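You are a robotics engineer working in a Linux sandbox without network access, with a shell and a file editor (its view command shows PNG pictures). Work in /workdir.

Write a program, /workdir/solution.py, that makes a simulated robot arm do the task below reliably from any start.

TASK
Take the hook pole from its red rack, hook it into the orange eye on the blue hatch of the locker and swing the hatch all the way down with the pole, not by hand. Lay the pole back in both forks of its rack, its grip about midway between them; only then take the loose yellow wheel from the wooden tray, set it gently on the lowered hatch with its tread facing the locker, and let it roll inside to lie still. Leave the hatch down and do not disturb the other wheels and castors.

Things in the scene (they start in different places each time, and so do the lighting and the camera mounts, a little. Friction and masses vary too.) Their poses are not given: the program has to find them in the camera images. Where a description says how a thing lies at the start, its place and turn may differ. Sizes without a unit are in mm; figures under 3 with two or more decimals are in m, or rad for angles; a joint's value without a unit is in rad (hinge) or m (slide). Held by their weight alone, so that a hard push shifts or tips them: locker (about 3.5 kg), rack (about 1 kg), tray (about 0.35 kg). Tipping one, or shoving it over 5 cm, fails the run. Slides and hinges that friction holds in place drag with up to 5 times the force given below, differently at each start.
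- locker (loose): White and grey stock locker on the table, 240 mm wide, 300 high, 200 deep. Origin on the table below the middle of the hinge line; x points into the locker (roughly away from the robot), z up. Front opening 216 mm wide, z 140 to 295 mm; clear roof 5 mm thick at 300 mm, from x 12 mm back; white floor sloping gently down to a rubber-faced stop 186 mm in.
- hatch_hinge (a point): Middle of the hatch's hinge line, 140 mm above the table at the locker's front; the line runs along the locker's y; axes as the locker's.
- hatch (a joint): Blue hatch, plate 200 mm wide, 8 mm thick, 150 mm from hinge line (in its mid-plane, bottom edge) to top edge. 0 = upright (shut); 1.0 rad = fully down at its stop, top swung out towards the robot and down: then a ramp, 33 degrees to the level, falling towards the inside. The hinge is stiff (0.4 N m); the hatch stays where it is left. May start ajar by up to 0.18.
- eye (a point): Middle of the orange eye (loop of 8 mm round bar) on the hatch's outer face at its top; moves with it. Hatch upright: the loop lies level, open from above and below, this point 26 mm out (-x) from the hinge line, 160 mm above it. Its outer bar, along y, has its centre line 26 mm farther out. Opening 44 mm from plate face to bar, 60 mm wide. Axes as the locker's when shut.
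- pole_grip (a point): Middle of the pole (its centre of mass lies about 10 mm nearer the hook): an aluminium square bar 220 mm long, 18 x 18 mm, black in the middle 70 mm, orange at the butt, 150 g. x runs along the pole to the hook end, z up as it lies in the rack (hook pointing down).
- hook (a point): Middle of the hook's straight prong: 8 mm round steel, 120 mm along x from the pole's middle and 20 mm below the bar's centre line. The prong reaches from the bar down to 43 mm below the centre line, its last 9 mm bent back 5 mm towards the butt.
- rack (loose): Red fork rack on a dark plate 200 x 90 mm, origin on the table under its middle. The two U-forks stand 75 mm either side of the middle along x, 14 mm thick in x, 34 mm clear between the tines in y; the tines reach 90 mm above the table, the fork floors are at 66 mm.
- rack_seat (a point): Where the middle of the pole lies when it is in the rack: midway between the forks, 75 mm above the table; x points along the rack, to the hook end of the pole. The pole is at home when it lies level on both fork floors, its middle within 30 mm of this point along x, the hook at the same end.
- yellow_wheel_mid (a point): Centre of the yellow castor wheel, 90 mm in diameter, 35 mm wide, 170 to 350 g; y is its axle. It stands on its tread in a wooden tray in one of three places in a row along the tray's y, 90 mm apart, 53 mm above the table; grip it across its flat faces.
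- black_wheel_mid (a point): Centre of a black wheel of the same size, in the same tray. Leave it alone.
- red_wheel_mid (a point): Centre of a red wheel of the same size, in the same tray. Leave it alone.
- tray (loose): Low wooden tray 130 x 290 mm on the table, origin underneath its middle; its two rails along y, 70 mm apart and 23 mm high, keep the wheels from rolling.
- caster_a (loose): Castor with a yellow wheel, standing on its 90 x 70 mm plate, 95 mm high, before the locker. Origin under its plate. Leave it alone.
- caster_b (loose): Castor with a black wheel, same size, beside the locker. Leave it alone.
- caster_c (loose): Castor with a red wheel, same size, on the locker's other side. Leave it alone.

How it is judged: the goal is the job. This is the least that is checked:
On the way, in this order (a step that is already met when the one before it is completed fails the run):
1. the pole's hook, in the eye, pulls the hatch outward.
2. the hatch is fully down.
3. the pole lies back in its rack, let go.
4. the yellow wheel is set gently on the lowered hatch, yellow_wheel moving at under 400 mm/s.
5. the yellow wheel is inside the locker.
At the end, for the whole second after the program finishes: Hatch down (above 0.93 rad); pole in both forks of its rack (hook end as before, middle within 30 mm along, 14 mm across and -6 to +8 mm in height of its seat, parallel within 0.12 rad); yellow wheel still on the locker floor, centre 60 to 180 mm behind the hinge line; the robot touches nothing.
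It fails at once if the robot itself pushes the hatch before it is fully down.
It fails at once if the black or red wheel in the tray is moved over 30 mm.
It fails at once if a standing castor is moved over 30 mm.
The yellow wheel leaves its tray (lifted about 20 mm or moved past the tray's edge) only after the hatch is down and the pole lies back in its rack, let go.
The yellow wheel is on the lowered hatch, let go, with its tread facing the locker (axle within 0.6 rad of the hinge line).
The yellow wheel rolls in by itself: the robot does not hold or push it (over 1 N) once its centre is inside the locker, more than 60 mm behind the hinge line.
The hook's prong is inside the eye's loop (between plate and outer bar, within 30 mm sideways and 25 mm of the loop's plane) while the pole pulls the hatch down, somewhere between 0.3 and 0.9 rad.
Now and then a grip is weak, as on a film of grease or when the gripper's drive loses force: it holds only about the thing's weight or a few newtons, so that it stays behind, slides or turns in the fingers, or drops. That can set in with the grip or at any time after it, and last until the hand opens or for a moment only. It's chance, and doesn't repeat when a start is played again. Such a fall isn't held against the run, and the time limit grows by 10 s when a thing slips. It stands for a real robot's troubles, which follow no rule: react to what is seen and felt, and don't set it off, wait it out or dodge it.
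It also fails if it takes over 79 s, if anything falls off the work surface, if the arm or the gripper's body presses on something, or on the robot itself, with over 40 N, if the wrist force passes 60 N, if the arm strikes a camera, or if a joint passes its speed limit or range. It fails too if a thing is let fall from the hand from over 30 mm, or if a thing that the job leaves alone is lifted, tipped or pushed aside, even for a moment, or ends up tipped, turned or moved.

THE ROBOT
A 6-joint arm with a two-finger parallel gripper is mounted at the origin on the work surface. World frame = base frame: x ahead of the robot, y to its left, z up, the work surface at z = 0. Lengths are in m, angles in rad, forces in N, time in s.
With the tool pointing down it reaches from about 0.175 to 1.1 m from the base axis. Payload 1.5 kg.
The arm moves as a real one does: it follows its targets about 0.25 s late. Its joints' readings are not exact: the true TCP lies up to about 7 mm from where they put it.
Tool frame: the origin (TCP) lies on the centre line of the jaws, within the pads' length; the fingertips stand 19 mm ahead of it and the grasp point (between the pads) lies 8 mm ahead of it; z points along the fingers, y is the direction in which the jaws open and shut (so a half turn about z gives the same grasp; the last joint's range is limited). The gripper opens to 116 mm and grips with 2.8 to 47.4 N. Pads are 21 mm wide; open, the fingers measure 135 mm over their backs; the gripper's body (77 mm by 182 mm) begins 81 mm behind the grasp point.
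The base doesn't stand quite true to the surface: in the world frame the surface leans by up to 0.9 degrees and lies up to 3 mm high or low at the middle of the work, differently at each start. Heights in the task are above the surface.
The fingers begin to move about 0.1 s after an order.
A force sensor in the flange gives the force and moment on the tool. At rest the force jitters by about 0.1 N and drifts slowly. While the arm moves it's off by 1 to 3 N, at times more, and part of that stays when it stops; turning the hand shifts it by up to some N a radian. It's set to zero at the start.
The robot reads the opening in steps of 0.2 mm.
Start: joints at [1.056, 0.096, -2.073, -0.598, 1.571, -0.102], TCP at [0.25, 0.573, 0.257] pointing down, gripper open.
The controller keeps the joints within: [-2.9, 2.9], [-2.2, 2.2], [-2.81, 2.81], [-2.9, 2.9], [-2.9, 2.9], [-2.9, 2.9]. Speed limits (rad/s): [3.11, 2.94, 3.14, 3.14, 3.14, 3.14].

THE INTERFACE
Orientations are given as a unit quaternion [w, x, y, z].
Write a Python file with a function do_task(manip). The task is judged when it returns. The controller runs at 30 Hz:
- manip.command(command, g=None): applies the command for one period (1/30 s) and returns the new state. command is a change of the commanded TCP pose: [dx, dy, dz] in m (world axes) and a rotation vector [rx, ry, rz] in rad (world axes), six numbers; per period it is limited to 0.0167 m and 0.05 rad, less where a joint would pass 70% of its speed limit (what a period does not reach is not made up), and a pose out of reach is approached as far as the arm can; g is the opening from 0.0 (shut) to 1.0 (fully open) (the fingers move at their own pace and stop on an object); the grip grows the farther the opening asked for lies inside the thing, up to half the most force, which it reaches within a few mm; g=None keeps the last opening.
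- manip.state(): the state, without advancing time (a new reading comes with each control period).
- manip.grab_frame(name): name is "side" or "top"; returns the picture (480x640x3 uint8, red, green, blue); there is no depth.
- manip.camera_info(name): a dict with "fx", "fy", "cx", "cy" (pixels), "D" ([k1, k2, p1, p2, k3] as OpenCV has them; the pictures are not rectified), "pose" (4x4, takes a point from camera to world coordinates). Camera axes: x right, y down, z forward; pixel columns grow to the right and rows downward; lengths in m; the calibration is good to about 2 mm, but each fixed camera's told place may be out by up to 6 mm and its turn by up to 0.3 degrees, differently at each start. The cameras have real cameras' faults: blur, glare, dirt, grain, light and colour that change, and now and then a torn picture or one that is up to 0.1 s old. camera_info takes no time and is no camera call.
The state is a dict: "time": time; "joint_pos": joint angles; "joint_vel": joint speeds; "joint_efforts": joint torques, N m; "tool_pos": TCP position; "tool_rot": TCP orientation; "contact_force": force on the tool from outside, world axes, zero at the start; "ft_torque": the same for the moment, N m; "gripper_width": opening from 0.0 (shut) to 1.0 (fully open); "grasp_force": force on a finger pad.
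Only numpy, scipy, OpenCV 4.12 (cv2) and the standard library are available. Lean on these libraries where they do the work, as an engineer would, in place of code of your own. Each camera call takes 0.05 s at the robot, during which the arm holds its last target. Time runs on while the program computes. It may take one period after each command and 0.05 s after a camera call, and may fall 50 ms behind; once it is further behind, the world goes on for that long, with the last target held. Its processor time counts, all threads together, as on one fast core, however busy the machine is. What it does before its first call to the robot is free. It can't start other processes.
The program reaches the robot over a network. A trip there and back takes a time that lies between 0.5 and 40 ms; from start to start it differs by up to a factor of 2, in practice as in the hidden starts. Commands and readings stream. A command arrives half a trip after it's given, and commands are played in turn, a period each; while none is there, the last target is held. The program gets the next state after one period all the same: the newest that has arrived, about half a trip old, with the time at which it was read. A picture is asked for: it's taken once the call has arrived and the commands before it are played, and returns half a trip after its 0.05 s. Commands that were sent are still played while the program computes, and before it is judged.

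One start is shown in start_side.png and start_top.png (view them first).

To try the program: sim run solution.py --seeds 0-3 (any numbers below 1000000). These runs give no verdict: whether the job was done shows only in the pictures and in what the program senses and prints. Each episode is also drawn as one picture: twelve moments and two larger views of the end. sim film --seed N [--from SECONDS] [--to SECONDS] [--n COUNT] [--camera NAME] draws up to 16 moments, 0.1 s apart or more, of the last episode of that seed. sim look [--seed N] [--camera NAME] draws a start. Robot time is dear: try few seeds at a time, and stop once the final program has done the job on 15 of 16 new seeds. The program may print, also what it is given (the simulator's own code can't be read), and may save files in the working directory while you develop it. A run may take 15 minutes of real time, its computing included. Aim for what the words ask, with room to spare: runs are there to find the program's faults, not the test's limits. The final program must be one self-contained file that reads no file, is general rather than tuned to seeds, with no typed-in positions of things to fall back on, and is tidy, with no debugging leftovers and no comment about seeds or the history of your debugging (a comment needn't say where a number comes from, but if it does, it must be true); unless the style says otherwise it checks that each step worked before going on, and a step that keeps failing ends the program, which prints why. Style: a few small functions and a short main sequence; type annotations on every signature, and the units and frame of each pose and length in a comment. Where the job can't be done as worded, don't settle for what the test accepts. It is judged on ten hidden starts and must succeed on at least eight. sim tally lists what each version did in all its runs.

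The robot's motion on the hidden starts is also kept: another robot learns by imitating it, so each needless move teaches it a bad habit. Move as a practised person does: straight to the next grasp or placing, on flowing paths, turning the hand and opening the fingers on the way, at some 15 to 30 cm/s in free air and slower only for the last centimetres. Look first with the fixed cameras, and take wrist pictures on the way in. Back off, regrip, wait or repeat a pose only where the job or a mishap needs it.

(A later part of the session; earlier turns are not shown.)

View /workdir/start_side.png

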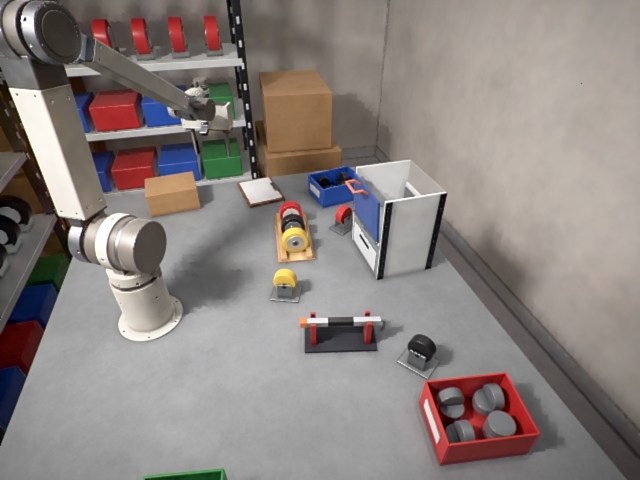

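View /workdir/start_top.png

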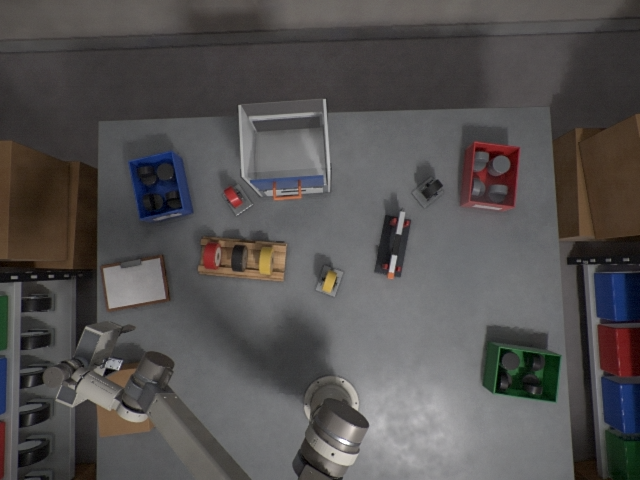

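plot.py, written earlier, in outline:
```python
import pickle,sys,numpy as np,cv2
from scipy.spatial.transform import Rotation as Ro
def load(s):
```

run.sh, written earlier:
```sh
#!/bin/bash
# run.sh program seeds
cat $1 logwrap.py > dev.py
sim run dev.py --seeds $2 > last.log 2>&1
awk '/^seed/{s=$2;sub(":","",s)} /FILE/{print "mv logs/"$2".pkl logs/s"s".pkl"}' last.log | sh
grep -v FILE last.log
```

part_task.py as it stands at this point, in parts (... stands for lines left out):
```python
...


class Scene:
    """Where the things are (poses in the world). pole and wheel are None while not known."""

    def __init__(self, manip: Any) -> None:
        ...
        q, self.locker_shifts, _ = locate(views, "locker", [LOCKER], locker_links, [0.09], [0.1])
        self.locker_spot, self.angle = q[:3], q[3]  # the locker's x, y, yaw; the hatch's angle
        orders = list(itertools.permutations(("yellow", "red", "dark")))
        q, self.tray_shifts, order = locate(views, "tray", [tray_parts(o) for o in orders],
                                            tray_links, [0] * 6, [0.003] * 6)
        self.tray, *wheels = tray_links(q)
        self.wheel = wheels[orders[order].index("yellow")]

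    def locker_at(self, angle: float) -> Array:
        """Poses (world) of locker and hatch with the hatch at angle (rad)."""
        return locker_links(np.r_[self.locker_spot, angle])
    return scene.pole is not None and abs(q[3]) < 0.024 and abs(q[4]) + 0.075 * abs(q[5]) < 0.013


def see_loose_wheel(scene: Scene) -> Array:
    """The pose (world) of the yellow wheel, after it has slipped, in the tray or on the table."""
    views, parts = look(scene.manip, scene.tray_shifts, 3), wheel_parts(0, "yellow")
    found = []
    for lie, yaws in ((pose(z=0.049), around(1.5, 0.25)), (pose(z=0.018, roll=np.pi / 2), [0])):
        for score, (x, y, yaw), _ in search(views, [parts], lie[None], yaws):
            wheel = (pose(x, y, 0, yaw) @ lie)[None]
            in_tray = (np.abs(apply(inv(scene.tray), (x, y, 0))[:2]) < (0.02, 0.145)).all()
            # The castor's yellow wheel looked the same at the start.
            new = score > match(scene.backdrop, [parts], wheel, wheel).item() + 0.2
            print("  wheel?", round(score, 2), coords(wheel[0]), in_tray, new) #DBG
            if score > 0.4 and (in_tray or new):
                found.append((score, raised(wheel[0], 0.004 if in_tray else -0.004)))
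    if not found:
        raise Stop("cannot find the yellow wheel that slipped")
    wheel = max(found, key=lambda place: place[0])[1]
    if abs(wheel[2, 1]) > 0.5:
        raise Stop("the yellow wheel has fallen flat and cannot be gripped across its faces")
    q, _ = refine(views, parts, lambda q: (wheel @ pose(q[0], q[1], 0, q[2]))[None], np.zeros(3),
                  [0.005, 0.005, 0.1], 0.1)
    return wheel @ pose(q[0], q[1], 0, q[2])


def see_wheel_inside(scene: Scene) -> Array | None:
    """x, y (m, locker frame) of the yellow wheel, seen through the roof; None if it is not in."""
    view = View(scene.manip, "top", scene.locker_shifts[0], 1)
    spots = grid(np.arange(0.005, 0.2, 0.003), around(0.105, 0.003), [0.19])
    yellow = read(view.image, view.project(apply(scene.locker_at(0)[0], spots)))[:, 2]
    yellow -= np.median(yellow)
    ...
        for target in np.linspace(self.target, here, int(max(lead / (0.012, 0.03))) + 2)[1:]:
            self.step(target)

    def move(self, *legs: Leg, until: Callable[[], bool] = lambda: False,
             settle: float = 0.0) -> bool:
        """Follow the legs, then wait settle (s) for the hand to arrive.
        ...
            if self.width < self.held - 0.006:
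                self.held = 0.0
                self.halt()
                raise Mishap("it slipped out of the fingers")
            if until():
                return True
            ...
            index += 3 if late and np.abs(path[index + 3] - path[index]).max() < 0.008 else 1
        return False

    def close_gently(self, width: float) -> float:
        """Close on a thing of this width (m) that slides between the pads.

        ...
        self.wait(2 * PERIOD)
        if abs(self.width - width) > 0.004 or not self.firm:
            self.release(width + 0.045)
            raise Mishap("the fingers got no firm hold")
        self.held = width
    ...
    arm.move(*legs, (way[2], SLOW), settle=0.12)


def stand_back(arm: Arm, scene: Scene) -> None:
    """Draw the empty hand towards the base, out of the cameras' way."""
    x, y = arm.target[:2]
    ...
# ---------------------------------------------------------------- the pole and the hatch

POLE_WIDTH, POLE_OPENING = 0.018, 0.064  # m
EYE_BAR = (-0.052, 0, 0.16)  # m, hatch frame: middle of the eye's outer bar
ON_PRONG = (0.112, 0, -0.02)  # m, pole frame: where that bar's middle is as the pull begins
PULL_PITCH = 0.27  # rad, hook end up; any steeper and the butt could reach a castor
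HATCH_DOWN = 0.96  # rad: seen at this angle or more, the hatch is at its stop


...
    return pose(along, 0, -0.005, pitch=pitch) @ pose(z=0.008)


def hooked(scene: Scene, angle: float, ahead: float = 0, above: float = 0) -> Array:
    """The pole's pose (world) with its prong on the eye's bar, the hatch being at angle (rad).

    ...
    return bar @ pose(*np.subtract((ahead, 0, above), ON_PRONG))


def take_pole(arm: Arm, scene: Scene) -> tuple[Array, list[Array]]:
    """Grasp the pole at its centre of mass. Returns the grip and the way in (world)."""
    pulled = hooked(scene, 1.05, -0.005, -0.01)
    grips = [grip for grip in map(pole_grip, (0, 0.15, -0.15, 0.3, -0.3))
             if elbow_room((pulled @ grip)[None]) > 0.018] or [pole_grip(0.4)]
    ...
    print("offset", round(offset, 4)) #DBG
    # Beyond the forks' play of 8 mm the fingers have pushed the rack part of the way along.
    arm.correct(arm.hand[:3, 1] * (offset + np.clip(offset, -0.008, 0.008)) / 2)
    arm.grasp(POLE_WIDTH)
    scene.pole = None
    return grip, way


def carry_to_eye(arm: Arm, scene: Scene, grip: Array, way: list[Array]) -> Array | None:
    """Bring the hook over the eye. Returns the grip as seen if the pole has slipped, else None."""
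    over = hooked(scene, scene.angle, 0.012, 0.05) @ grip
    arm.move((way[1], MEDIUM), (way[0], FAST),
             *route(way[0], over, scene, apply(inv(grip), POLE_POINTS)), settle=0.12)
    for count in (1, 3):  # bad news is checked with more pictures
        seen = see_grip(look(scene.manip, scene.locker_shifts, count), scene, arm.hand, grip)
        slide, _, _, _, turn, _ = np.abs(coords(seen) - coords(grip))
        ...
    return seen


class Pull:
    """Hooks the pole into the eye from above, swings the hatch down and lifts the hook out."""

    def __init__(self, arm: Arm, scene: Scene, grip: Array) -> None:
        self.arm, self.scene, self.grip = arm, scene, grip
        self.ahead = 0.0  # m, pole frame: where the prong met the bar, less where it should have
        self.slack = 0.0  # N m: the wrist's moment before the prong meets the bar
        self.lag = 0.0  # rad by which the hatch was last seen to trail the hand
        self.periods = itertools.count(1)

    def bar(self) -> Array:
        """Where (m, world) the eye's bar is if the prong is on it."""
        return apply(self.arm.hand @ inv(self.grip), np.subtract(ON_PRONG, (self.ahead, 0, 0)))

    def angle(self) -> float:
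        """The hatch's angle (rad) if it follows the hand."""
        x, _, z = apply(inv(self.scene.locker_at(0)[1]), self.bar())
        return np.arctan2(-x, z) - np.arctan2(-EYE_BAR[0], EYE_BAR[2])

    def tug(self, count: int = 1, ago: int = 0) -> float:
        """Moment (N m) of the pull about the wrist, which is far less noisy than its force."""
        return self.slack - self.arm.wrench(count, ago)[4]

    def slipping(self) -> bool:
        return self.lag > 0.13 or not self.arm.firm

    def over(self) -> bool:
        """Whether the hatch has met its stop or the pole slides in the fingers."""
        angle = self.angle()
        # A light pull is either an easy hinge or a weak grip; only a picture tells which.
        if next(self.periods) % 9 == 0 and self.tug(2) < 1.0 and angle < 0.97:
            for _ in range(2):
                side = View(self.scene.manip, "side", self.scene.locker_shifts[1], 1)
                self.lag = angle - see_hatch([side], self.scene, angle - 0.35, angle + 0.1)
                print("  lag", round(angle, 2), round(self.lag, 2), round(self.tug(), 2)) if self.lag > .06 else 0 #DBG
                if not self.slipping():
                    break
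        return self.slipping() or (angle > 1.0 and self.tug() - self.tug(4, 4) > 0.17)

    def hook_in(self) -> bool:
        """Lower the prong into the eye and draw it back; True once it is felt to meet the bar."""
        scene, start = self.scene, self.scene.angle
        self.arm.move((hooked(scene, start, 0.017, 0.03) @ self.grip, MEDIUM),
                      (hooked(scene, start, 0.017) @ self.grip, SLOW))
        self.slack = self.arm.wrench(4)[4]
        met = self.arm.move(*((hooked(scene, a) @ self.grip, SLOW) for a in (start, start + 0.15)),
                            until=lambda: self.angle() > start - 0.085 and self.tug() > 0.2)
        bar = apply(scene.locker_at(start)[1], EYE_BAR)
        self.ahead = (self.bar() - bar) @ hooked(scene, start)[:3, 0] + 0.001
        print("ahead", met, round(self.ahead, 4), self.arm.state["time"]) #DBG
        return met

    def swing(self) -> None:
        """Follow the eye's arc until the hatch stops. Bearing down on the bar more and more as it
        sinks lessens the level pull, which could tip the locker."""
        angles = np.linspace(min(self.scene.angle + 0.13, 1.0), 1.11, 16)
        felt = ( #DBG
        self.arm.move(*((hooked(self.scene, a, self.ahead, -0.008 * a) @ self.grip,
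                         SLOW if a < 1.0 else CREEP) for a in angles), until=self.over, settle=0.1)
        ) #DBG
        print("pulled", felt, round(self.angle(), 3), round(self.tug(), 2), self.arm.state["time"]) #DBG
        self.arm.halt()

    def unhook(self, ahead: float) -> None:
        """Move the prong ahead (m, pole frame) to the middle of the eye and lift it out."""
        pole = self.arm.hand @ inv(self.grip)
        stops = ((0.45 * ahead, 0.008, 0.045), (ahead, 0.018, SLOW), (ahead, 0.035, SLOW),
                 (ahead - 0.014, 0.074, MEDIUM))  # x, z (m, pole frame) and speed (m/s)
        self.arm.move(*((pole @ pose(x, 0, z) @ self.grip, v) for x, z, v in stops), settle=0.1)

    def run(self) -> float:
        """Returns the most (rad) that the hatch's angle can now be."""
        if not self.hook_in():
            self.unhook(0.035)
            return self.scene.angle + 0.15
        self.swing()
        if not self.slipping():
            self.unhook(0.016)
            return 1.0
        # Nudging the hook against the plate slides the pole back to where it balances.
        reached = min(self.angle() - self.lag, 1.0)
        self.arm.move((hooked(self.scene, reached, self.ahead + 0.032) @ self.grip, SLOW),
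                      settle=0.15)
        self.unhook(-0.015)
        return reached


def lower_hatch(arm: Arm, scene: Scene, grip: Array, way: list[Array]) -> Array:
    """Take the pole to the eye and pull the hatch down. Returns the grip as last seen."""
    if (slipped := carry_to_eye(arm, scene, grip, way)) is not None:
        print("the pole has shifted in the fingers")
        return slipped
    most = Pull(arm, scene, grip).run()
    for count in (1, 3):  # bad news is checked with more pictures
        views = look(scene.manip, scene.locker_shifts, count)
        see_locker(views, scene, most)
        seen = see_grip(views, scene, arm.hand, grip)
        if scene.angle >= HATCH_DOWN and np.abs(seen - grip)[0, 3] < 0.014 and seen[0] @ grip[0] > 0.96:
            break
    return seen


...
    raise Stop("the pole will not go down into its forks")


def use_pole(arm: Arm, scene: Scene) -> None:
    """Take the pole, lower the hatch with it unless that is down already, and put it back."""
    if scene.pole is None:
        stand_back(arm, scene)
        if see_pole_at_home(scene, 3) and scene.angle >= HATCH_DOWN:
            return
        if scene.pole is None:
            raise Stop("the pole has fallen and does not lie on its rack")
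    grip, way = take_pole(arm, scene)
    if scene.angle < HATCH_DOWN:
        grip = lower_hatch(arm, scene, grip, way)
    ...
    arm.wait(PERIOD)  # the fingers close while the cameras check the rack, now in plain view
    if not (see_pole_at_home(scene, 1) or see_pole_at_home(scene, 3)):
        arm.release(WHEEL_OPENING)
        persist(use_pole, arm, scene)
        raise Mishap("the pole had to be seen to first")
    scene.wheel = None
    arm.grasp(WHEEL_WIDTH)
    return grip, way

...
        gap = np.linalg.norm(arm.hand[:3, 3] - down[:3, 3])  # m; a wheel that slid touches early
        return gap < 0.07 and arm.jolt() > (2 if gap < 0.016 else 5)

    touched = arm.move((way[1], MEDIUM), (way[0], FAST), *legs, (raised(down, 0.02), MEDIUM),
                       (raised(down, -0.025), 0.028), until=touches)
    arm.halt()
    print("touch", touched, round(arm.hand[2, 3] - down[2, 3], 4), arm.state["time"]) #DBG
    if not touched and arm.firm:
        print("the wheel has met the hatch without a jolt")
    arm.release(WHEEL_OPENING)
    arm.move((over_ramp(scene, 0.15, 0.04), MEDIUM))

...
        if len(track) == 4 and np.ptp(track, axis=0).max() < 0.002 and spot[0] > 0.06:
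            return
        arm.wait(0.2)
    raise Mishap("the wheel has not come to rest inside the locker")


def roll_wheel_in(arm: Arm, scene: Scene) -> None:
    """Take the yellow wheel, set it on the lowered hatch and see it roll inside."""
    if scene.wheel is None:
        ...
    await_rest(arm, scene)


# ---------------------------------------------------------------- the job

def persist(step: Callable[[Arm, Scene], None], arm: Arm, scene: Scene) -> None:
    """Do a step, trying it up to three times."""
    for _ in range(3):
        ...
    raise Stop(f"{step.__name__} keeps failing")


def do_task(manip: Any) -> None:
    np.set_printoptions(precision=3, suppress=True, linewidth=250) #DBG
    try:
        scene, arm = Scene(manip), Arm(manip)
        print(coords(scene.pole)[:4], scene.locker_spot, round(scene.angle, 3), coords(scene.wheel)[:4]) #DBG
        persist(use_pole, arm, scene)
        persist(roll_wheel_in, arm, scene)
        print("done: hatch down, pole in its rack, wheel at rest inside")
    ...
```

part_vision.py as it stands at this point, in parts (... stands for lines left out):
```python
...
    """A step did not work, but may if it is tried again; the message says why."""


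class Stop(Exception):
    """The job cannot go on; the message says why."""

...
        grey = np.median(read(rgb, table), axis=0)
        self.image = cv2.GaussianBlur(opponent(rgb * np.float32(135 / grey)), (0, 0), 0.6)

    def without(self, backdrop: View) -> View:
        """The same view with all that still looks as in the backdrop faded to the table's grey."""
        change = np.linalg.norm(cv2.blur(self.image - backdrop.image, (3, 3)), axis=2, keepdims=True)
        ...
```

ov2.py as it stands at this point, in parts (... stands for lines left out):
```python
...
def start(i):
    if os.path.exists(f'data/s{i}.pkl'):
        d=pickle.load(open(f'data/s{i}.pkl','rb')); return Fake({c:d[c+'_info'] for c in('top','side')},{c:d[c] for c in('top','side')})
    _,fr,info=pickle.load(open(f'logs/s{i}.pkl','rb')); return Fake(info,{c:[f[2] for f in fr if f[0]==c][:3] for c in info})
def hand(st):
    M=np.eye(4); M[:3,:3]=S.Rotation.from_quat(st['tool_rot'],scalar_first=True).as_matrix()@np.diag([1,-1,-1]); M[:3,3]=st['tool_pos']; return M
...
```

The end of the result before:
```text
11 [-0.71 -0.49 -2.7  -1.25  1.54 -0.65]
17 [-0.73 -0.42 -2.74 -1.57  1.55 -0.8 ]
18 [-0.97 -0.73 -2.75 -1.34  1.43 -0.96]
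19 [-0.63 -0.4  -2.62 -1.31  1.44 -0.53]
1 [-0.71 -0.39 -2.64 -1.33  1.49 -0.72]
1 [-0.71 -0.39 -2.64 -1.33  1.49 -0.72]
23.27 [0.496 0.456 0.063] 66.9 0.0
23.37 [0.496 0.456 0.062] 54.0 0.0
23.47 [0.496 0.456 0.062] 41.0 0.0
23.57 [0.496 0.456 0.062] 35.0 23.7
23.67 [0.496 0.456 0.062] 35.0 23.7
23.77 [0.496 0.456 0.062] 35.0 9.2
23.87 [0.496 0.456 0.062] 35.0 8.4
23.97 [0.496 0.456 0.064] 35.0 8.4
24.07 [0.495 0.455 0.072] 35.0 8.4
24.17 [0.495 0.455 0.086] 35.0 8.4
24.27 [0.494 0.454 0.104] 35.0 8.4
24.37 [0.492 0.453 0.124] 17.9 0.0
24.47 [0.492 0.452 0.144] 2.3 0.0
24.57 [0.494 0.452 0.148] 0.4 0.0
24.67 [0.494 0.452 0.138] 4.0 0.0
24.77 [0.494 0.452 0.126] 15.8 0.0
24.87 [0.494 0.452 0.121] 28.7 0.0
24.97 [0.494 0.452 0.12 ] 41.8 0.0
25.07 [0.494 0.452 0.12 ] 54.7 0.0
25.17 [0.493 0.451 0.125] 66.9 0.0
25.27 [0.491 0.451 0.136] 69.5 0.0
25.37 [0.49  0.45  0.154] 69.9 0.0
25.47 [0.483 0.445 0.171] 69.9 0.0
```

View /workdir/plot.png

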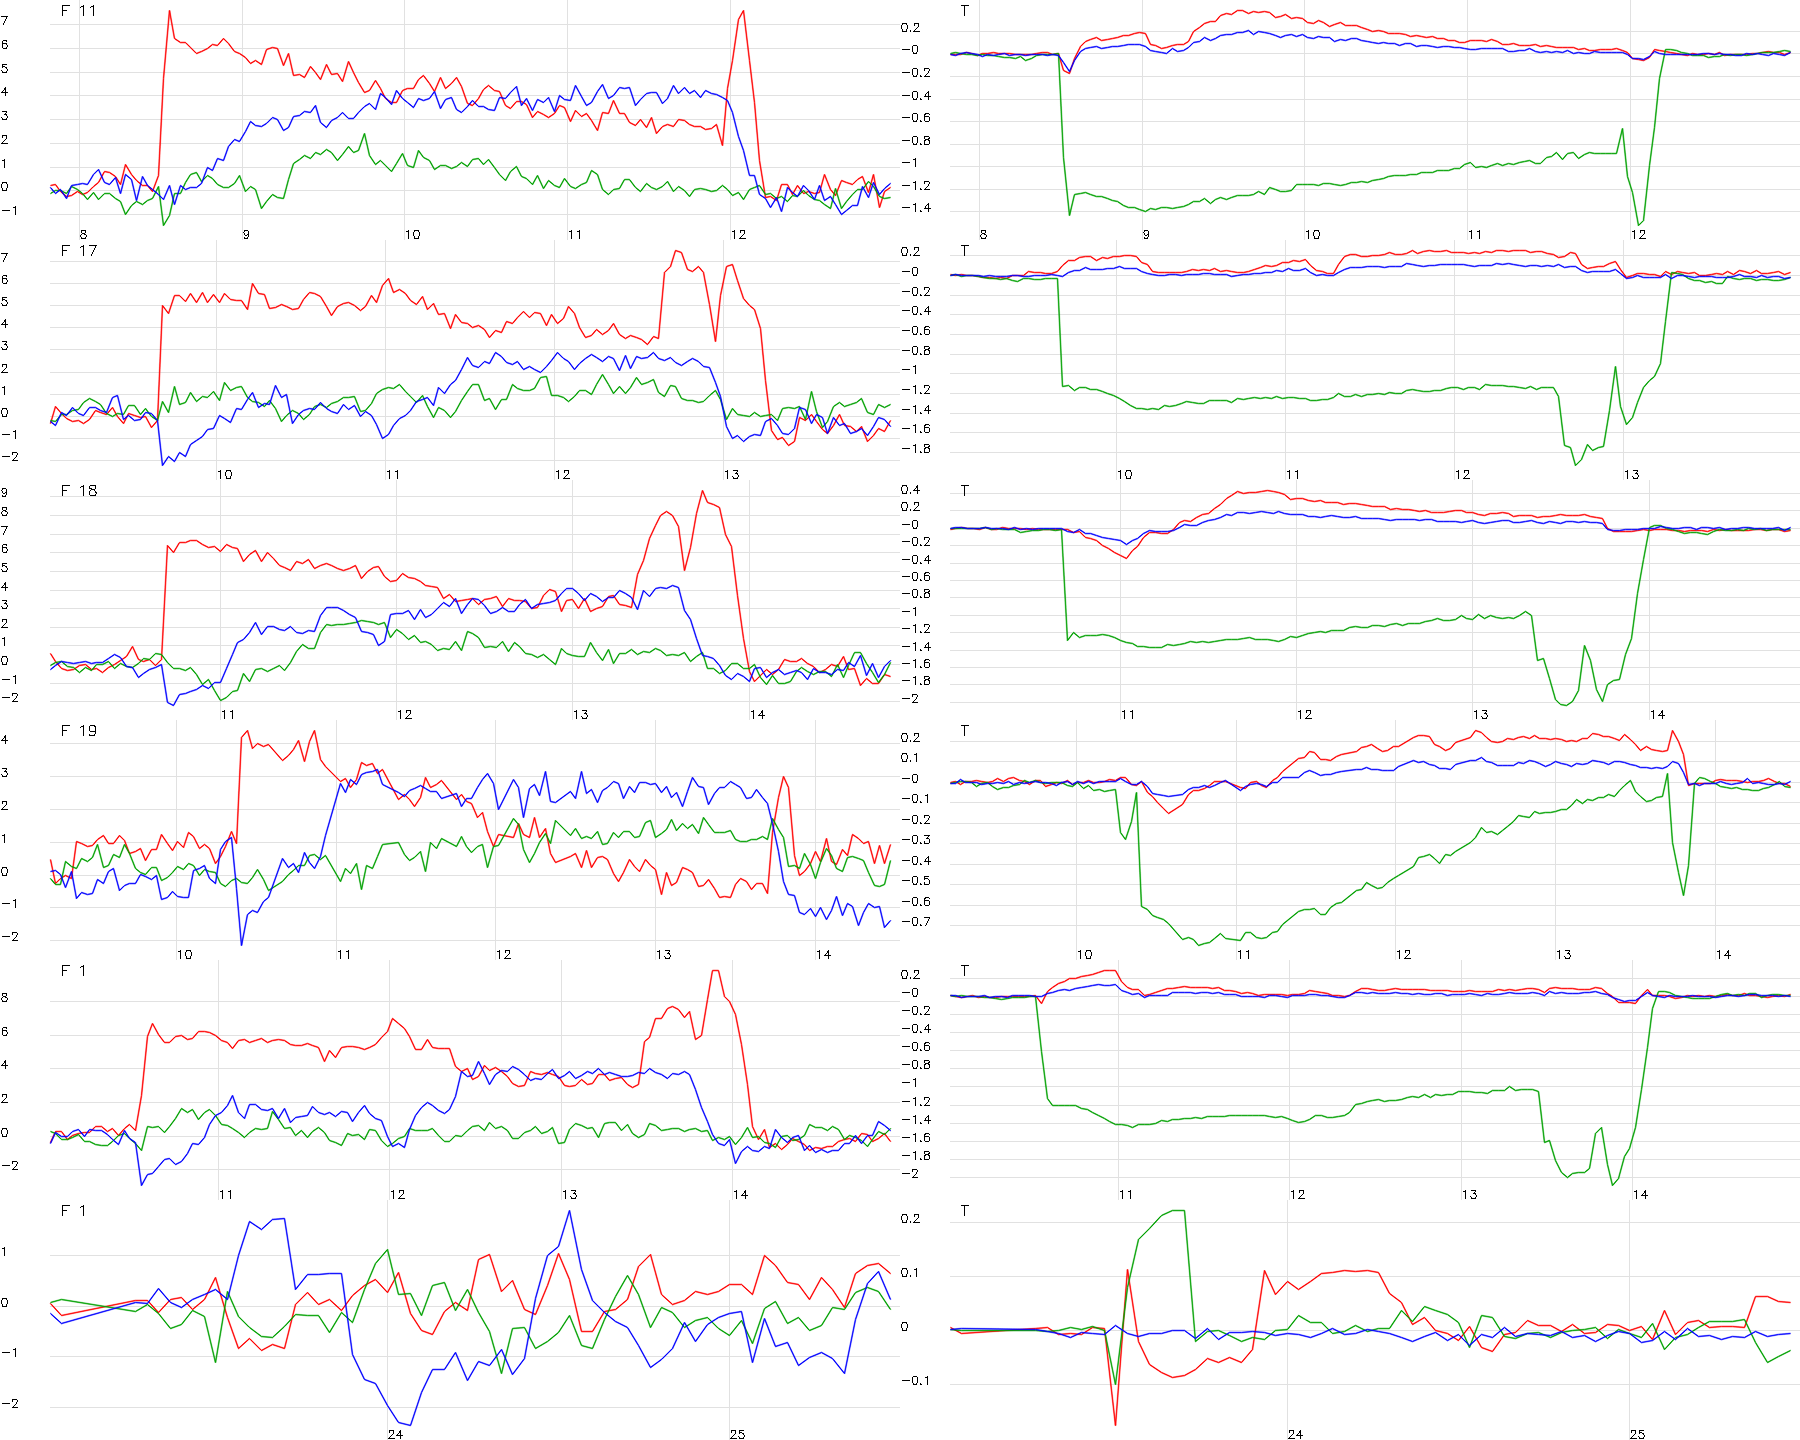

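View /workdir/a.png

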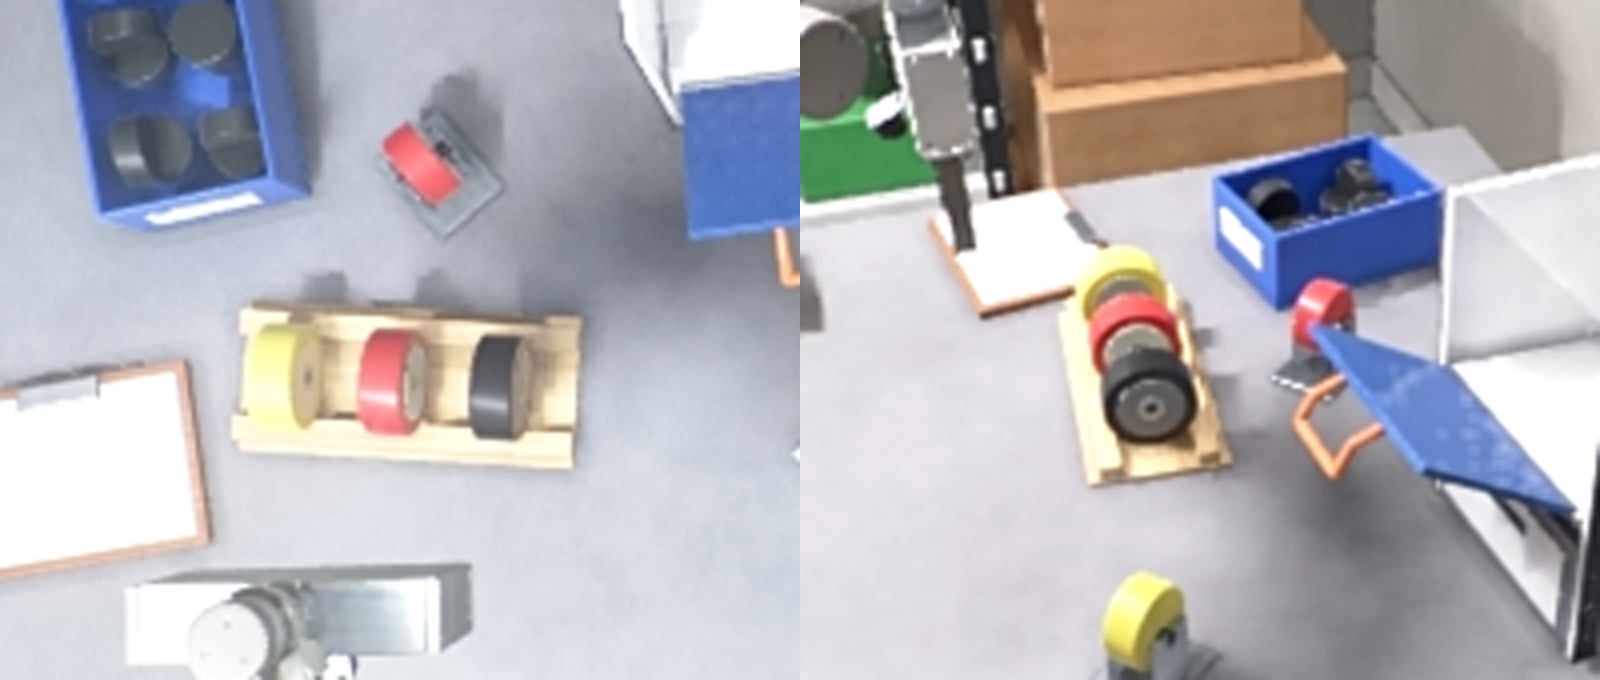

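```bash
cd /workdir; python3 - <<'E'
from plot import *
D,fr,_=load(18); t=D['time']; K=np.flatnonzero((t>13.3)&(t<14.1)); R=D['R'][K[0]]
for k in K[::2]: print('%.2f'%t[k],((D['cmd'][k]-D['tool_pos'][K[0]])@R*1000).round(1),((D['tool_pos'][k]-D['tool_pos'][K[0]])@R*1000).round(1),(D['contact_force'][k]@R).round(1))
E
python3 - <<'E'
s=open('part_task.py').read()
def cut(a,b,new):
    global s
    i=s.index(a); j=s.index(b,i) if b else len(s); s=s[:i]+new+s[j:]
def rep(a,b):
    global s
    assert a in s,a
    s=s.replace(a,b)
cut('        q, self.tray_shifts, order','    def locker_at','''        self.tray_q, self.tray_shifts, order = locate(
            views, "tray", [tray_parts(o) for o in orders], tray_links, [0] * 6, [0.003] * 6)
        self.colours = orders[order]
        self.wheel = tray_links(self.tray_q)[1 + self.colours.index("yellow")]

''')
cut('def see_loose_wheel','def see_wheel_inside','''def see_loose_wheel(scene: Scene) -> Array:
    """The pose (world) of the yellow wheel after it has slipped: in its tray or on the table."""
    views, parts = look(scene.manip, scene.tray_shifts, 3), wheel_parts(0, "yellow")

    def score(views: list[View], wheel: Array) -> float:
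        return match(views, [parts], wheel[None], wheel[None]).item()

    link = 1 + scene.colours.index("yellow")
    q, _ = refine(views, tray_parts(scene.colours), tray_links, scene.tray_q,
                  [0.005, 0.005, 0.03] + [0.003, 0.008] * 3, 0.1)
    start = [view.shifted(shift) for view, shift in zip(scene.backdrop, scene.tray_shifts)]
    print("  in tray?", score(views, tray_links(q)[link]), score(start, tray_links(scene.tray_q)[link])) #DBG
    if score(views, tray_links(q)[link]) > 0.7 * score(start, tray_links(scene.tray_q)[link]):
        return tray_links(q)[link]
    found = []
    for lie, yaws in ((pose(z=0.045), around(1.5, 0.25)), (pose(z=0.018, roll=np.pi / 2), [0])):
        for fit, (x, y, yaw), _ in search(views, [parts], lie[None], yaws):
            wheel = pose(x, y, 0, yaw) @ lie
            print("  wheel?", round(fit, 2), coords(wheel), round(score(start, wheel), 2)) #DBG
            if fit > max(0.4, score(start, wheel) + 0.25):  # the castor was there at the start
                found.append((fit, wheel))
    if not found:
        raise Stop("cannot find the yellow wheel that slipped")
    return max(found, key=lambda place: place[0])[1]


''')
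cut('    def move(self','    def close_gently','''    def check(self, rest: Array) -> None:
        """Raise if the load is lost, or if the force has left rest (N, hand frame) far behind."""
        if self.width < self.held - 0.006:
            self.held = 0.0
            raise Mishap("it slipped out of the fingers")
        if np.linalg.norm((self.wrench(3) - rest)[:3]) > 28:
            self.halt()
            raise Stop("the hand ran into something")

    def move(self, *legs: Leg, until: Callable[[], bool] = lambda: False,
             settle: float = 0.0) -> bool:
        """Follow the legs, then wait settle (s) for the hand to arrive.

        Returns True, with the hand still under way, as soon as until() holds.
        """
        rest = np.median(self.wrenches[-20:], axis=0)
        for target in smooth_path(self.target, legs, settle):
            self.step(target)
            if until():
                return True
            self.check(rest)
        return False

''')
rep('def stand_back(','''def carry_off(arm: Arm, way: list[Array], legs: list[Leg],
              until: Callable[[], bool] = lambda: False, settle: float = 0.0) -> bool:
    """Lift a thing out along its way in (world) and go on along the legs, as Arm.move does.

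    If the pads lose force before the hand is well away, put the thing down again and let go.
    """
    def weak() -> bool:
        return not arm.firm and np.linalg.norm(arm.hand[:3, 3] - way[2][:3, 3]) < 0.03

    ended = arm.move((way[1], MEDIUM), (way[0], FAST), *legs, settle=settle,
                     until=lambda: weak() or until())
    if weak():
        arm.halt()
        arm.move((way[2], SLOW), until=lambda: arm.jolt() > 8, settle=0.2)
        arm.release(arm.held + 0.045)
        raise PutBack("the grip went weak")
    return ended


def stand_back(''')
cut('EYE_BAR =','HATCH_DOWN','''EYE_BAR = (-0.052, 0, 0.16)  # m, hatch frame: middle of the eye's outer bar
CROOK = (0.112, 0, -0.013)  # m, pole frame: where that bar's middle is, snug in the hook
PULL_PITCH = 0.23  # rad, hook end up; much steeper and the butt could reach a castor
''')
cut('def hooked(','def take_pole','''def hooked(scene: Scene, angle: float, ahead: float = 0, out: float = 0) -> Array:
    """The pole's pose (world) with the eye's bar in its crook, the hatch being at angle (rad),
    moved by ahead (m) along the pole and by out (m) away from the hinge line."""
    bar = apply(scene.locker_at(angle)[1], np.multiply(EYE_BAR, 1 + out / np.linalg.norm(EYE_BAR)))
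    return pose(*bar, scene.locker_spot[2], -PULL_PITCH) @ pose(*np.subtract((ahead, 0, 0), CROOK))


''')
rep("pulled = hooked(scene, 1.05, -0.005, -0.01)","pulled = hooked(scene, 1.08, -0.005)")
rep('''    over = hooked(scene, scene.angle, 0.012, 0.05) @ grip
    arm.move((way[1], MEDIUM), (way[0], FAST),
             *route(way[0], over, scene, apply(inv(grip), POLE_POINTS)), settle=0.12)
''','''    over = hooked(scene, scene.angle) @ pose(0.012, 0, 0.058) @ grip
    carry_off(arm, way, route(way[0], over, scene, apply(inv(grip), POLE_POINTS)), settle=0.12)
''')
cut('class Pull:','def lower_hatch','''class Pull:
    """Hooks the pole into the eye from above, swings the hatch down and lifts the hook out."""

    def __init__(self, arm: Arm, scene: Scene, grip: Array) -> None:
        self.arm, self.scene, self.grip = arm, scene, grip
        self.ahead, self.out = 0.0, 0.01  # m, as for hooked(): the hand's offset from the arc
        self.slack = np.zeros(6)  # N and N m, hand frame: the wrench before the prong bears
        self.lag = 0.0  # rad by which the hatch was last seen to trail the hand

    def hand_at(self, angle: float) -> Array:
        """The hand's pose (world) that holds the hatch at angle (rad)."""
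        return hooked(self.scene, angle, self.ahead, self.out) @ self.grip

    def angle(self, hand: Array) -> float:
        """The hatch's angle (rad) if it follows this hand pose (world)."""
        to_hatch = inv(self.scene.locker_at(0)[1]) @ hand @ inv(self.grip)
        x, _, z = apply(to_hatch, np.subtract(CROOK, (self.ahead, 0, 0)))
        return np.arctan2(-x, z) - np.arctan2(-EYE_BAR[0], EYE_BAR[2])

    def tug(self, count: int = 1, ago: int = 0) -> float:
        """Moment (N m) of the pull about the wrist, which is far less noisy than its force."""
        return (self.slack - self.arm.wrench(count, ago))[4]

    def slipping(self) -> bool:
        return self.lag > 0.13 or not self.arm.firm

    def hook_in(self) -> bool:
        """Lower the prong into the eye and draw it back; True once it is felt to meet the bar."""
        arm, start = self.arm, self.scene.angle
        pole = hooked(self.scene, start)
        arm.move((pole @ pose(0.017, 0, 0.035) @ self.grip, MEDIUM),
                 (pole @ pose(0.017, 0, self.out) @ self.grip, SLOW))
        self.slack = arm.wrench(6)
        met = arm.move((self.hand_at(start), SLOW), (self.hand_at(start + 0.15), SLOW),
                       until=lambda: self.tug() > 0.3)
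        early = (inv(self.hand_at(start) @ inv(self.grip)) @ arm.hand @ inv(self.grip))[0, 3]
        self.ahead = np.clip(early, -0.008, 0.008)
        print("ahead", met, round(early, 4), arm.state["time"]) #DBG
        return met

    def watch_hatch(self, angle: float) -> None:
        """Update the lag behind the expected angle (rad); bad news is checked with a second look."""
        for _ in range(2):
            side = View(self.scene.manip, "side", self.scene.locker_shifts[1], 1)
            self.lag = angle - see_hatch([side], self.scene, angle - 0.35, angle + 0.1)
            print("  lag", round(angle, 2), round(self.lag, 2), round(self.tug(), 2)) if self.lag > .05 else 0 #DBG
            if not self.slipping():
                return

    def swing(self) -> None:
        """Follow the eye's arc until the hatch is felt to stop or the grip fails.

        A level pull would drag the locker, so the pole also bears down on the bar: as hard as it
        can, about 3 N, without turning far between the pads.
        """
        arm, aim, elapsed = self.arm, self.angle(pose(*self.arm.target)), PERIOD
        for period in range(1, round(6 / PERIOD)):
            aim = min(aim + elapsed * (SLOW if aim < 0.98 else CREEP) / np.linalg.norm(EYE_BAR), 1.1)
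            before = arm.state["time"]
            arm.step(coords(self.hand_at(aim)))
            arm.check(self.slack)
            angle = self.angle(arm.hand)
            at_stop = angle > 0.94 and self.tug() - self.tug(4, 4) > 0.17
            if at_stop or angle > 1.085 or self.slipping():
                break
            elapsed = np.clip(arm.state["time"] - before, PERIOD, 3 * PERIOD)
            excess = self.grip[2, :3] @ (arm.wrench(3) - self.slack)[:3] - min(2.3, 5 * angle)  # N
            self.out += elapsed * 0.006 * np.clip(excess, -2, 1 if angle < 0.6 else 0)
            # A light pull is either an easy hinge or a weak grip; only a picture tells which.
            if period % 9 == 0 and self.tug(2) < 1.0 and angle < 0.92:
                self.watch_hatch(angle)
        print("pulled", at_stop, round(angle, 3), round(self.tug(), 2), round(self.out, 4), arm.state["time"]) #DBG
        arm.halt()

    def unhook(self, ahead: float) -> None:
        """Move the prong ahead (m, pole frame) to the middle of the eye and lift it out."""
        pole = self.arm.hand @ inv(self.grip)
        stops = ((0.6 * ahead, 0.006, 0.04), (ahead, 0.016, SLOW), (ahead, 0.035, SLOW),
                 (ahead - 0.014, 0.074, MEDIUM))  # x, z (m, pole frame) and speed (m/s)
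        self.arm.move(*((pole @ pose(x, 0, z) @ self.grip, v) for x, z, v in stops), settle=0.1)

    def run(self) -> float:
        """Returns the most (rad) that the hatch's angle can now be."""
        if self.hook_in():
            self.swing()
        else:
            self.watch_hatch(self.angle(self.arm.hand))
            self.lag = max(self.lag, 0.14)
        if not self.slipping():
            self.unhook(0.016)
            return 1.0
        # Nudging the hook against the plate slides the pole back to where it balances.
        reached = np.clip(self.angle(self.arm.hand) - self.lag, self.scene.angle, 1.0)
        nudged = hooked(self.scene, reached) @ pose(self.ahead + 0.032, 0, 0.008)
        self.arm.move((nudged @ self.grip, SLOW), settle=0.15)
        self.unhook(-0.015)
        return reached


''')
rep('''            self.watch_hatch(self.angle(self.arm.hand))
            self.lag = max(self.lag, 0.14)
''','''            self.lag = 0.15  # the hatch has not followed at all
''')
rep('''    touched = arm.move((way[1], MEDIUM), (way[0], FAST), *legs, (raised(down, 0.02), MEDIUM),
                       (raised(down, -0.025), 0.028), until=touches)
''','''    legs += [(raised(down, 0.02), MEDIUM), (raised(down, -0.025), 0.028)]
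    touched = carry_off(arm, way, legs, touches)
''')
rep('''    if not touched and arm.firm:
        print("the wheel has met the hatch without a jolt")
''','''    if not touched and arm.firm:
        raise Stop("the wheel has not met the hatch")
''')
rep('raise PutBack(','raise Mishap(')
# a thing's place is forgotten only when it is lost
rep('''    arm.grasp(POLE_WIDTH)
    scene.pole = None
''','''    arm.grasp(POLE_WIDTH)
''')
rep('''    scene.wheel = None
    arm.grasp''','''    arm.grasp''')
rep('raise Mishap("it slipped out of the fingers")','raise Lost("it slipped out of the fingers")')
rep('raise Mishap("the wheel has not come to rest','raise Lost("the wheel has not come to rest')
rep('''def use_pole(arm: Arm, scene: Scene) -> None:
    """Take the pole, lower the hatch with it unless that is down already, and put it back."""
    if scene.pole is None:
        stand_back(arm, scene)
        if see_pole_at_home(scene, 3) and scene.angle >= HATCH_DOWN:
            return
        if scene.pole is None:
            raise Stop("the pole has fallen and does not lie on its rack")
''','''def use_pole(arm: Arm, scene: Scene, lost: bool) -> None:
    """Take the pole, lower the hatch with it unless that is down already, and put it back."""
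    if lost:
        stand_back(arm, scene)
        if see_pole_at_home(scene, 3) and scene.angle >= HATCH_DOWN:
            return
        if scene.pole is None:
            raise Stop("the pole has fallen and does not lie on its rack")
''')
rep("persist(use_pole, arm, scene)\n        raise","persist(use_pole, arm, scene, lost=scene.pole is None)\n        raise")
cut('def roll_wheel_in','# ---------------------------------------------------------------- the job','''def roll_wheel_in(arm: Arm, scene: Scene, lost: bool) -> None:
    """Take the yellow wheel, set it on the lowered hatch and see it roll inside."""
    if lost:
        stand_back(arm, scene)
        if see_wheel_inside(scene) is not None:
            return await_rest(arm, scene)
        scene.wheel = see_loose_wheel(scene)
        if abs(scene.wheel[2, 1]) > 0.5:
            raise Stop("the wheel has fallen flat and cannot be gripped across its faces")
    set_on_hatch(arm, scene, *take_wheel(arm, scene))
    await_rest(arm, scene)


''')
cut('def persist(','def do_task','''def persist(step: Callable[[Arm, Scene, bool], None], arm: Arm, scene: Scene,
            lost: bool = False) -> None:
    """Do a step, trying it up to three times. lost tells it to look for its thing first."""
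    for _ in range(3):
        try:
            return step(arm, scene, lost)
        except Mishap as why:
            print(f"{step.__name__}: {why}")
            lost = isinstance(why, Lost)
    raise Stop(f"{step.__name__} keeps failing")


''')
rep("pole and wheel are None while not known","pole is None if it is off its rack")
open('part_task.py','w').write(s)
s=open('part_vision.py').read()
rep('class Stop(','''class Lost(Mishap):
    """A mishap after which the thing has to be looked for."""


class Stop(''')
rep('''    def without(self''','''    def shifted(self, shift: Array) -> View:
        """The same view, allowing for a further shift (m, world)."""
        moved = copy.copy(self)
        moved.centre, moved.projection = self.centre - shift, self.projection @ pose(*shift)
        return moved

    def without(self''')
open('part_vision.py','w').write(s)
E
cat part_vision.py part_task.py > p2.py
cat > t14.py <<'E'
from ov2 import *
for i,j in(('slip',1),(0,0),(2,2),(3,3),(7,7)):
    sc=S.Scene(start(j)); _,fr,info=pickle.load(open(f'logs/s{i}.pkl','rb'))
    sc.manip=Fake(info,{c:[f[2] for f in fr if f[0]==c][-3:] for c in info})
    try: print(i,S.coords(S.see_loose_wheel(sc)))
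    except S.Stop as e: print(i,e)
E
python3 t14.py; ./run.sh p2.py 18-21; ./run.sh p2.py 11
```

```text
13.33 [-3.4 -0.4 -6.9] [0. 0. 0.] [7.  3.1 1.3]
13.40 [-0.5  0.  -1. ] [-0.6  0.  -1.7] [9.5 3.  1.7]
13.47 [-0.4  0.  -0.9] [-0.7  0.  -2.8] [11.4  3.1  1.8]
13.53 [-0.   0.  -0.5] [-0.7  0.  -2.9] [12.2  2.8  1.8]
13.60 [1.  0.  0.6] [-0.7  0.  -2.9] [11.4  2.7  1.8]
13.67 [2.7 0.  2.3] [-0.6  0.  -2.5] [10.2  2.4  0.1]
13.73 [4.9 0.  4.5] [-0.8  0.  -2.1] [13.3  2.9 -1.8]
13.80 [7.3 0.  7.2] [-1.3  0.1 -1.6] [12.6  2.  -2. ]
13.87 [10.1  0.  10.3] [-1.9  0.1 -1. ] [10.9  1.9 -2.9]
13.93 [12.6  0.  13.9] [-1.8  0.1 -0. ] [ 7.6  2.3 -2.8]
14.00 [14.4  0.  17.8] [-1.5  0.1  1.3] [ 3.5  2.  -3.2]
14.07 [15.2  0.  22.2] [0.6 0.  4.1] [ 3.3  1.5 -2.5]
  in tray? 0.37036728858947754 0.44970184564590454
slip [ 0.494  0.464  0.053 -0.078  0.     0.   ]
  in tray? 0.006788189988583326 0.4742666482925415
  wheel? 0.5 [ 0.423 -0.004  0.045  0.8    0.     0.   ] 0.52
  wheel? 0.32 [ 0.822  0.02   0.045 -1.65   0.     0.   ] -0.0
  wheel? 0.1 [ 0.791  0.497  0.045 -1.35   0.     0.   ] -0.02
  wheel? 0.18 [ 0.387 -0.436  0.018  0.15   0.     1.571] 0.17
  wheel? 0.15 [ 0.411 -0.237  0.018 -0.1    0.     1.571] 0.07
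  wheel? 0.11 [ 0.762  0.497  0.018 -0.15   0.     1.571] 0.15
0 cannot find the yellow wheel that slipped
  in tray? 0.034247588366270065 0.5175264477729797
  wheel? 0.49 [ 0.445 -0.023  0.045  0.9    0.     0.   ] 0.47
  wheel? 0.34 [ 0.848  0.068  0.045 -1.55   0.     0.   ] 0.02
  wheel? 0.19 [ 0.548  0.061  0.045 -1.4    0.     0.   ] 0.01
  wheel? 0.17 [0.723 0.467 0.018 0.15  0.    1.571] 0.09
  wheel? 0.16 [ 0.495  0.265  0.018 -0.15   0.     1.571] 0.11
  wheel? 0.13 [ 0.692  0.152  0.018 -0.15   0.     1.571] 0.02
2 cannot find the yellow wheel that slipped
  in tray? 0.09096794575452805 0.501681387424469
  wheel? 0.44 [ 0.411  0.032  0.045 -0.2    0.     0.   ] 0.43
  wheel? 0.32 [0.709 0.344 0.045 0.7   0.    0.   ] 0.32
  wheel? 0.18 [ 0.406 -0.227  0.045 -0.35   0.     0.   ] 0.04
  wheel? 0.2 [ 0.409 -0.287  0.018  0.     0.     1.571] 0.19
  wheel? 0.14 [ 0.438  0.126  0.018 -0.15   0.     1.571] 0.14
  wheel? 0.13 [ 0.642  0.073  0.018 -0.15   0.     1.571] 0.0
3 cannot find the yellow wheel that slipped
  in tray? 0.08232850581407547 0.4089260399341583
  wheel? 0.47 [ 0.416 -0.04   0.045  0.8    0.     0.   ] 0.48
  wheel? 0.29 [0.678 0.325 0.045 0.4   0.    0.   ] 0.32
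  wheel? 0.22 [ 0.687  0.527  0.045 -1.55   0.     0.   ] 0.14
  wheel? 0.19 [0.771 0.428 0.018 0.15  0.    1.571] 0.11
  wheel? 0.11 [0.423 0.047 0.018 0.15  0.    1.571] 0.11
  wheel? 0.08 [0.407 0.011 0.018 0.15  0.    1.571] 0.08
7 cannot find the yellow wheel that slipped
seed 18: ran (31.36 s, 0.9 s of it while the program computed)
  peaks (forces smoothed over 0.04 s; joint_speed as a share of its limit): {'wrist_N': 8.52, 'joint_speed': 0.29}
  printed:
    [ 0.334 -0.386  0.075 -0.011] [ 0.687 -0.024 -0.099] 0.195 [0.576 0.31  0.053 0.196]
      close [24. 24. 24. 23. 21. 19. 17. 15. 13. 12. 11. 10.  9.  8.  7.  6.  5.  4.  3.  2.  1.] [ 0.01  0.    0.    0.   -0.   -0.   -0.01 -0.01 -0.01 -0.01 -0.01 -0.01 -0.   -0.01 -0.01 -0.06 -0.08 -0.08 -0.07 -0.06 -0.06]
    offset -0.0057
    see_grip [ 0.004  0.    -0.002  0.     0.05   0.   ] 0.61
    ahead True 0.0052 10.675
    pulled True 1.081 1.46 0.0014 13.1083
    locker [ 0.687 -0.024 -0.1    1.007]
    see_grip [0.004 0.    0.    0.    0.15  0.   ] 0.71
    landed 0.0019 17.9917
    in_rack 0.5 [ 0.005 -0.003  0.   ] [ 0.     0.001  0.006  0.004 -0.001  0.004]
    touch True 0.0006 26.775
    inside 48 [ 0.132 -0.009]
    inside 41 [ 0.14  -0.002]
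    inside 41 [ 0.141 -0.002]
    inside 42 [ 0.14  -0.002]
    inside 16 [ 0.144 -0.001]
    inside 42 [ 0.14  -0.002]
    inside 53 [ 0.139 -0.003]
    inside 42 [ 0.14  -0.002]
    inside 51 [ 0.139 -0.003]
    done: hatch down, pole in its rack, wheel at rest inside
seed 19: ran (29.13 s, 0.9 s of it while the program computed)
  peaks (forces smoothed over 0.04 s; joint_speed as a share of its limit): {'wrist_N': 7.48, 'joint_speed': 0.26}
  printed:
    [ 0.45  -0.249  0.075 -0.093] [ 0.702  0.162 -0.104] 0.074 [0.359 0.229 0.053 0.15 ]
      close [24. 24. 24. 23. 22. 20. 18. 16. 14. 12. 11. 10.  9.  8.  7.  6.  5.  4.  3.  2.  1.] [-0.    0.   -0.01 -0.01  0.01  0.01  0.02 -0.01  0.01  0.01  0.01  0.01  0.    0.01 -0.   -0.15 -0.01 -0.03 -0.02 -0.03 -0.03]
    offset -0.0059
    see_grip [0.004 0.    0.    0.    0.035 0.   ] 0.83
    ahead True 0.0056 10.325
    pulled True 1.055 0.38 0.0011 12.8917
    locker [ 0.701  0.163 -0.097  1.016]
    see_grip [0.004 0.    0.002 0.    0.15  0.   ] 0.8
    landed 0.002 18.0083
    in_rack 0.74 [0.005 0.    0.   ] [-0.    -0.     0.002  0.003 -0.001  0.013]
    touch True -0.0002 25.7833
    inside 71 [0.139 0.013]
    inside 71 [0.139 0.013]
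    inside 71 [0.139 0.013]
    inside 71 [0.139 0.013]
    done: hatch down, pole in its rack, wheel at rest inside
seed 20: ran (30.32 s, 0.94 s of it while the program computed)
  peaks (forces smoothed over 0.04 s; joint_speed as a share of its limit): {'wrist_N': 7.52, 'joint_speed': 0.27}
  printed:
    [ 0.389 -0.381  0.075  0.1  ] [ 0.684 -0.04   0.01 ] 0.103 [ 0.388  0.267  0.053 -0.09 ]
      close [24. 24. 24. 23. 21. 19. 17. 15. 13. 12. 11. 10.  9.  8.  7.  6.  5.  4.  3.  2.  1.] [ 0.   -0.    0.   -0.    0.   -0.01 -0.02  0.    0.01  0.01  0.01  0.01 -0.    0.01  0.11  0.07  0.05  0.05  0.04  0.04  0.06]
    offset 0.0067
    see_grip [ 0.006  0.    -0.002  0.    -0.05   0.   ] 0.67
    ahead True 0.0028 10.6083
    pulled False 1.087 1.15 0.0003 13.3083
    locker [ 0.683 -0.041  0.009  1.031]
    see_grip [ 0.002  0.    -0.004  0.     0.12   0.   ] 0.74
    landed 0.0017 18.0167
    in_rack 0.66 [0.005 0.    0.   ] [ 0.    -0.     0.007  0.002  0.     0.003]
    touch True -0.0026 26.75
    inside 67 [ 0.118 -0.021]
    inside 63 [ 0.138 -0.   ]
    inside 73 [ 0.138 -0.001]
    inside 58 [ 0.139 -0.   ]
    inside 76 [ 0.139 -0.   ]
    done: hatch down, pole in its rack, wheel at rest inside
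seed 21: ran (26.47 s, 1.01 s of it while the program computed)
  peaks (forces smoothed over 0.04 s; joint_speed as a share of its limit): {'wrist_N': 23.72, 'joint_speed': 0.2}
  printed:
    [0.421 0.187 0.075 0.219] [ 0.738  0.013 -0.107] 0.114 [ 0.511 -0.313  0.053  0.018]
      close [24. 24. 24. 23. 22. 20. 18. 16. 14. 12. 11. 10.  9.  8.  7.  6.  5.  4.  3.  2.  1.] [ 0.01 -0.01 -0.    0.01 -0.01 -0.    0.01  0.   -0.01  0.   -0.   -0.01 -0.   -0.11 -0.07 -0.01 -0.02 -0.01 -0.02 -0.02 -0.03]
    offset -0.0077
    see_grip [ 0.     0.     0.     0.    -0.035  0.   ] 0.41
    ahead True 0.003 8.2
    pulled True 1.05 1.76 0.0016 10.6667
    locker [ 0.736  0.013 -0.101  0.992]
    see_grip [ 0.002  0.    -0.004  0.     0.17   0.   ] 0.68
    landed 0.0044 14.7
    in_rack 0.52 [0. 0. 0.] [ 0.     0.     0.004  0.001 -0.     0.002]
    touch True -0.0014 22.8833
    inside 73 [0.108 0.011]
    inside 70 [0.144 0.004]
    inside 70 [0.144 0.004]
    inside 69 [0.144 0.004]
    inside 69 [0.144 0.004]
    done: hatch down, pole in its rack, wheel at rest inside
seed 18 drawn, picture: /workdir/pics/film_42_18.png
seed 19 drawn, picture: /workdir/pics/film_42_19.png
seed 20 drawn, picture: /workdir/pics/film_42_20.png
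seed 21 drawn, picture: /workdir/pics/film_42_21.png
4 run
seed 11: ran (28.8 s, 0.92 s of it while the program computed)
  peaks (forces smoothed over 0.04 s; joint_speed as a share of its limit): {'wrist_N': 9.44, 'joint_speed': 0.27}
  printed:
    [0.375 0.371 0.075 0.231] [ 0.663 -0.096 -0.115] 0.06 [ 0.355 -0.217  0.053 -0.053]
      close [24. 24. 24. 23. 21. 19. 17. 15. 13. 12. 11. 10.  9.  8.  7.  6.  5.  4.  3.  2.  1.] [-0.   -0.   -0.01 -0.01  0.    0.01  0.02  0.    0.    0.01 -0.    0.    0.    0.   -0.01  0.   -0.   -0.09 -0.09 -0.06 -0.05]
    offset -0.0039
    see_grip [0.    0.    0.002 0.    0.05  0.   ] 0.6
    ahead True -0.0018 8.55
    pulled True 1.062 1.78 0.004 11.1833
    locker [ 0.66  -0.096 -0.111  1.022]
    see_grip [-0.002  0.     0.002  0.     0.135  0.   ] 0.68
    landed 0.0021 16.2167
    in_rack 0.66 [0. 0. 0.] [ 0.    -0.     0.001 -0.003  0.     0.009]
    touch True -0.0032 24.4333
    inside 17 [ 0.14  -0.005]
    inside 27 [ 0.136 -0.008]
    inside 41 [ 0.136 -0.01 ]
    inside 32 [ 0.136 -0.009]
    inside 43 [ 0.136 -0.01 ]
    done: hatch down, pole in its rack, wheel at rest inside
seed 11 drawn, picture: /workdir/pics/film_43_11.png
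1 run
```

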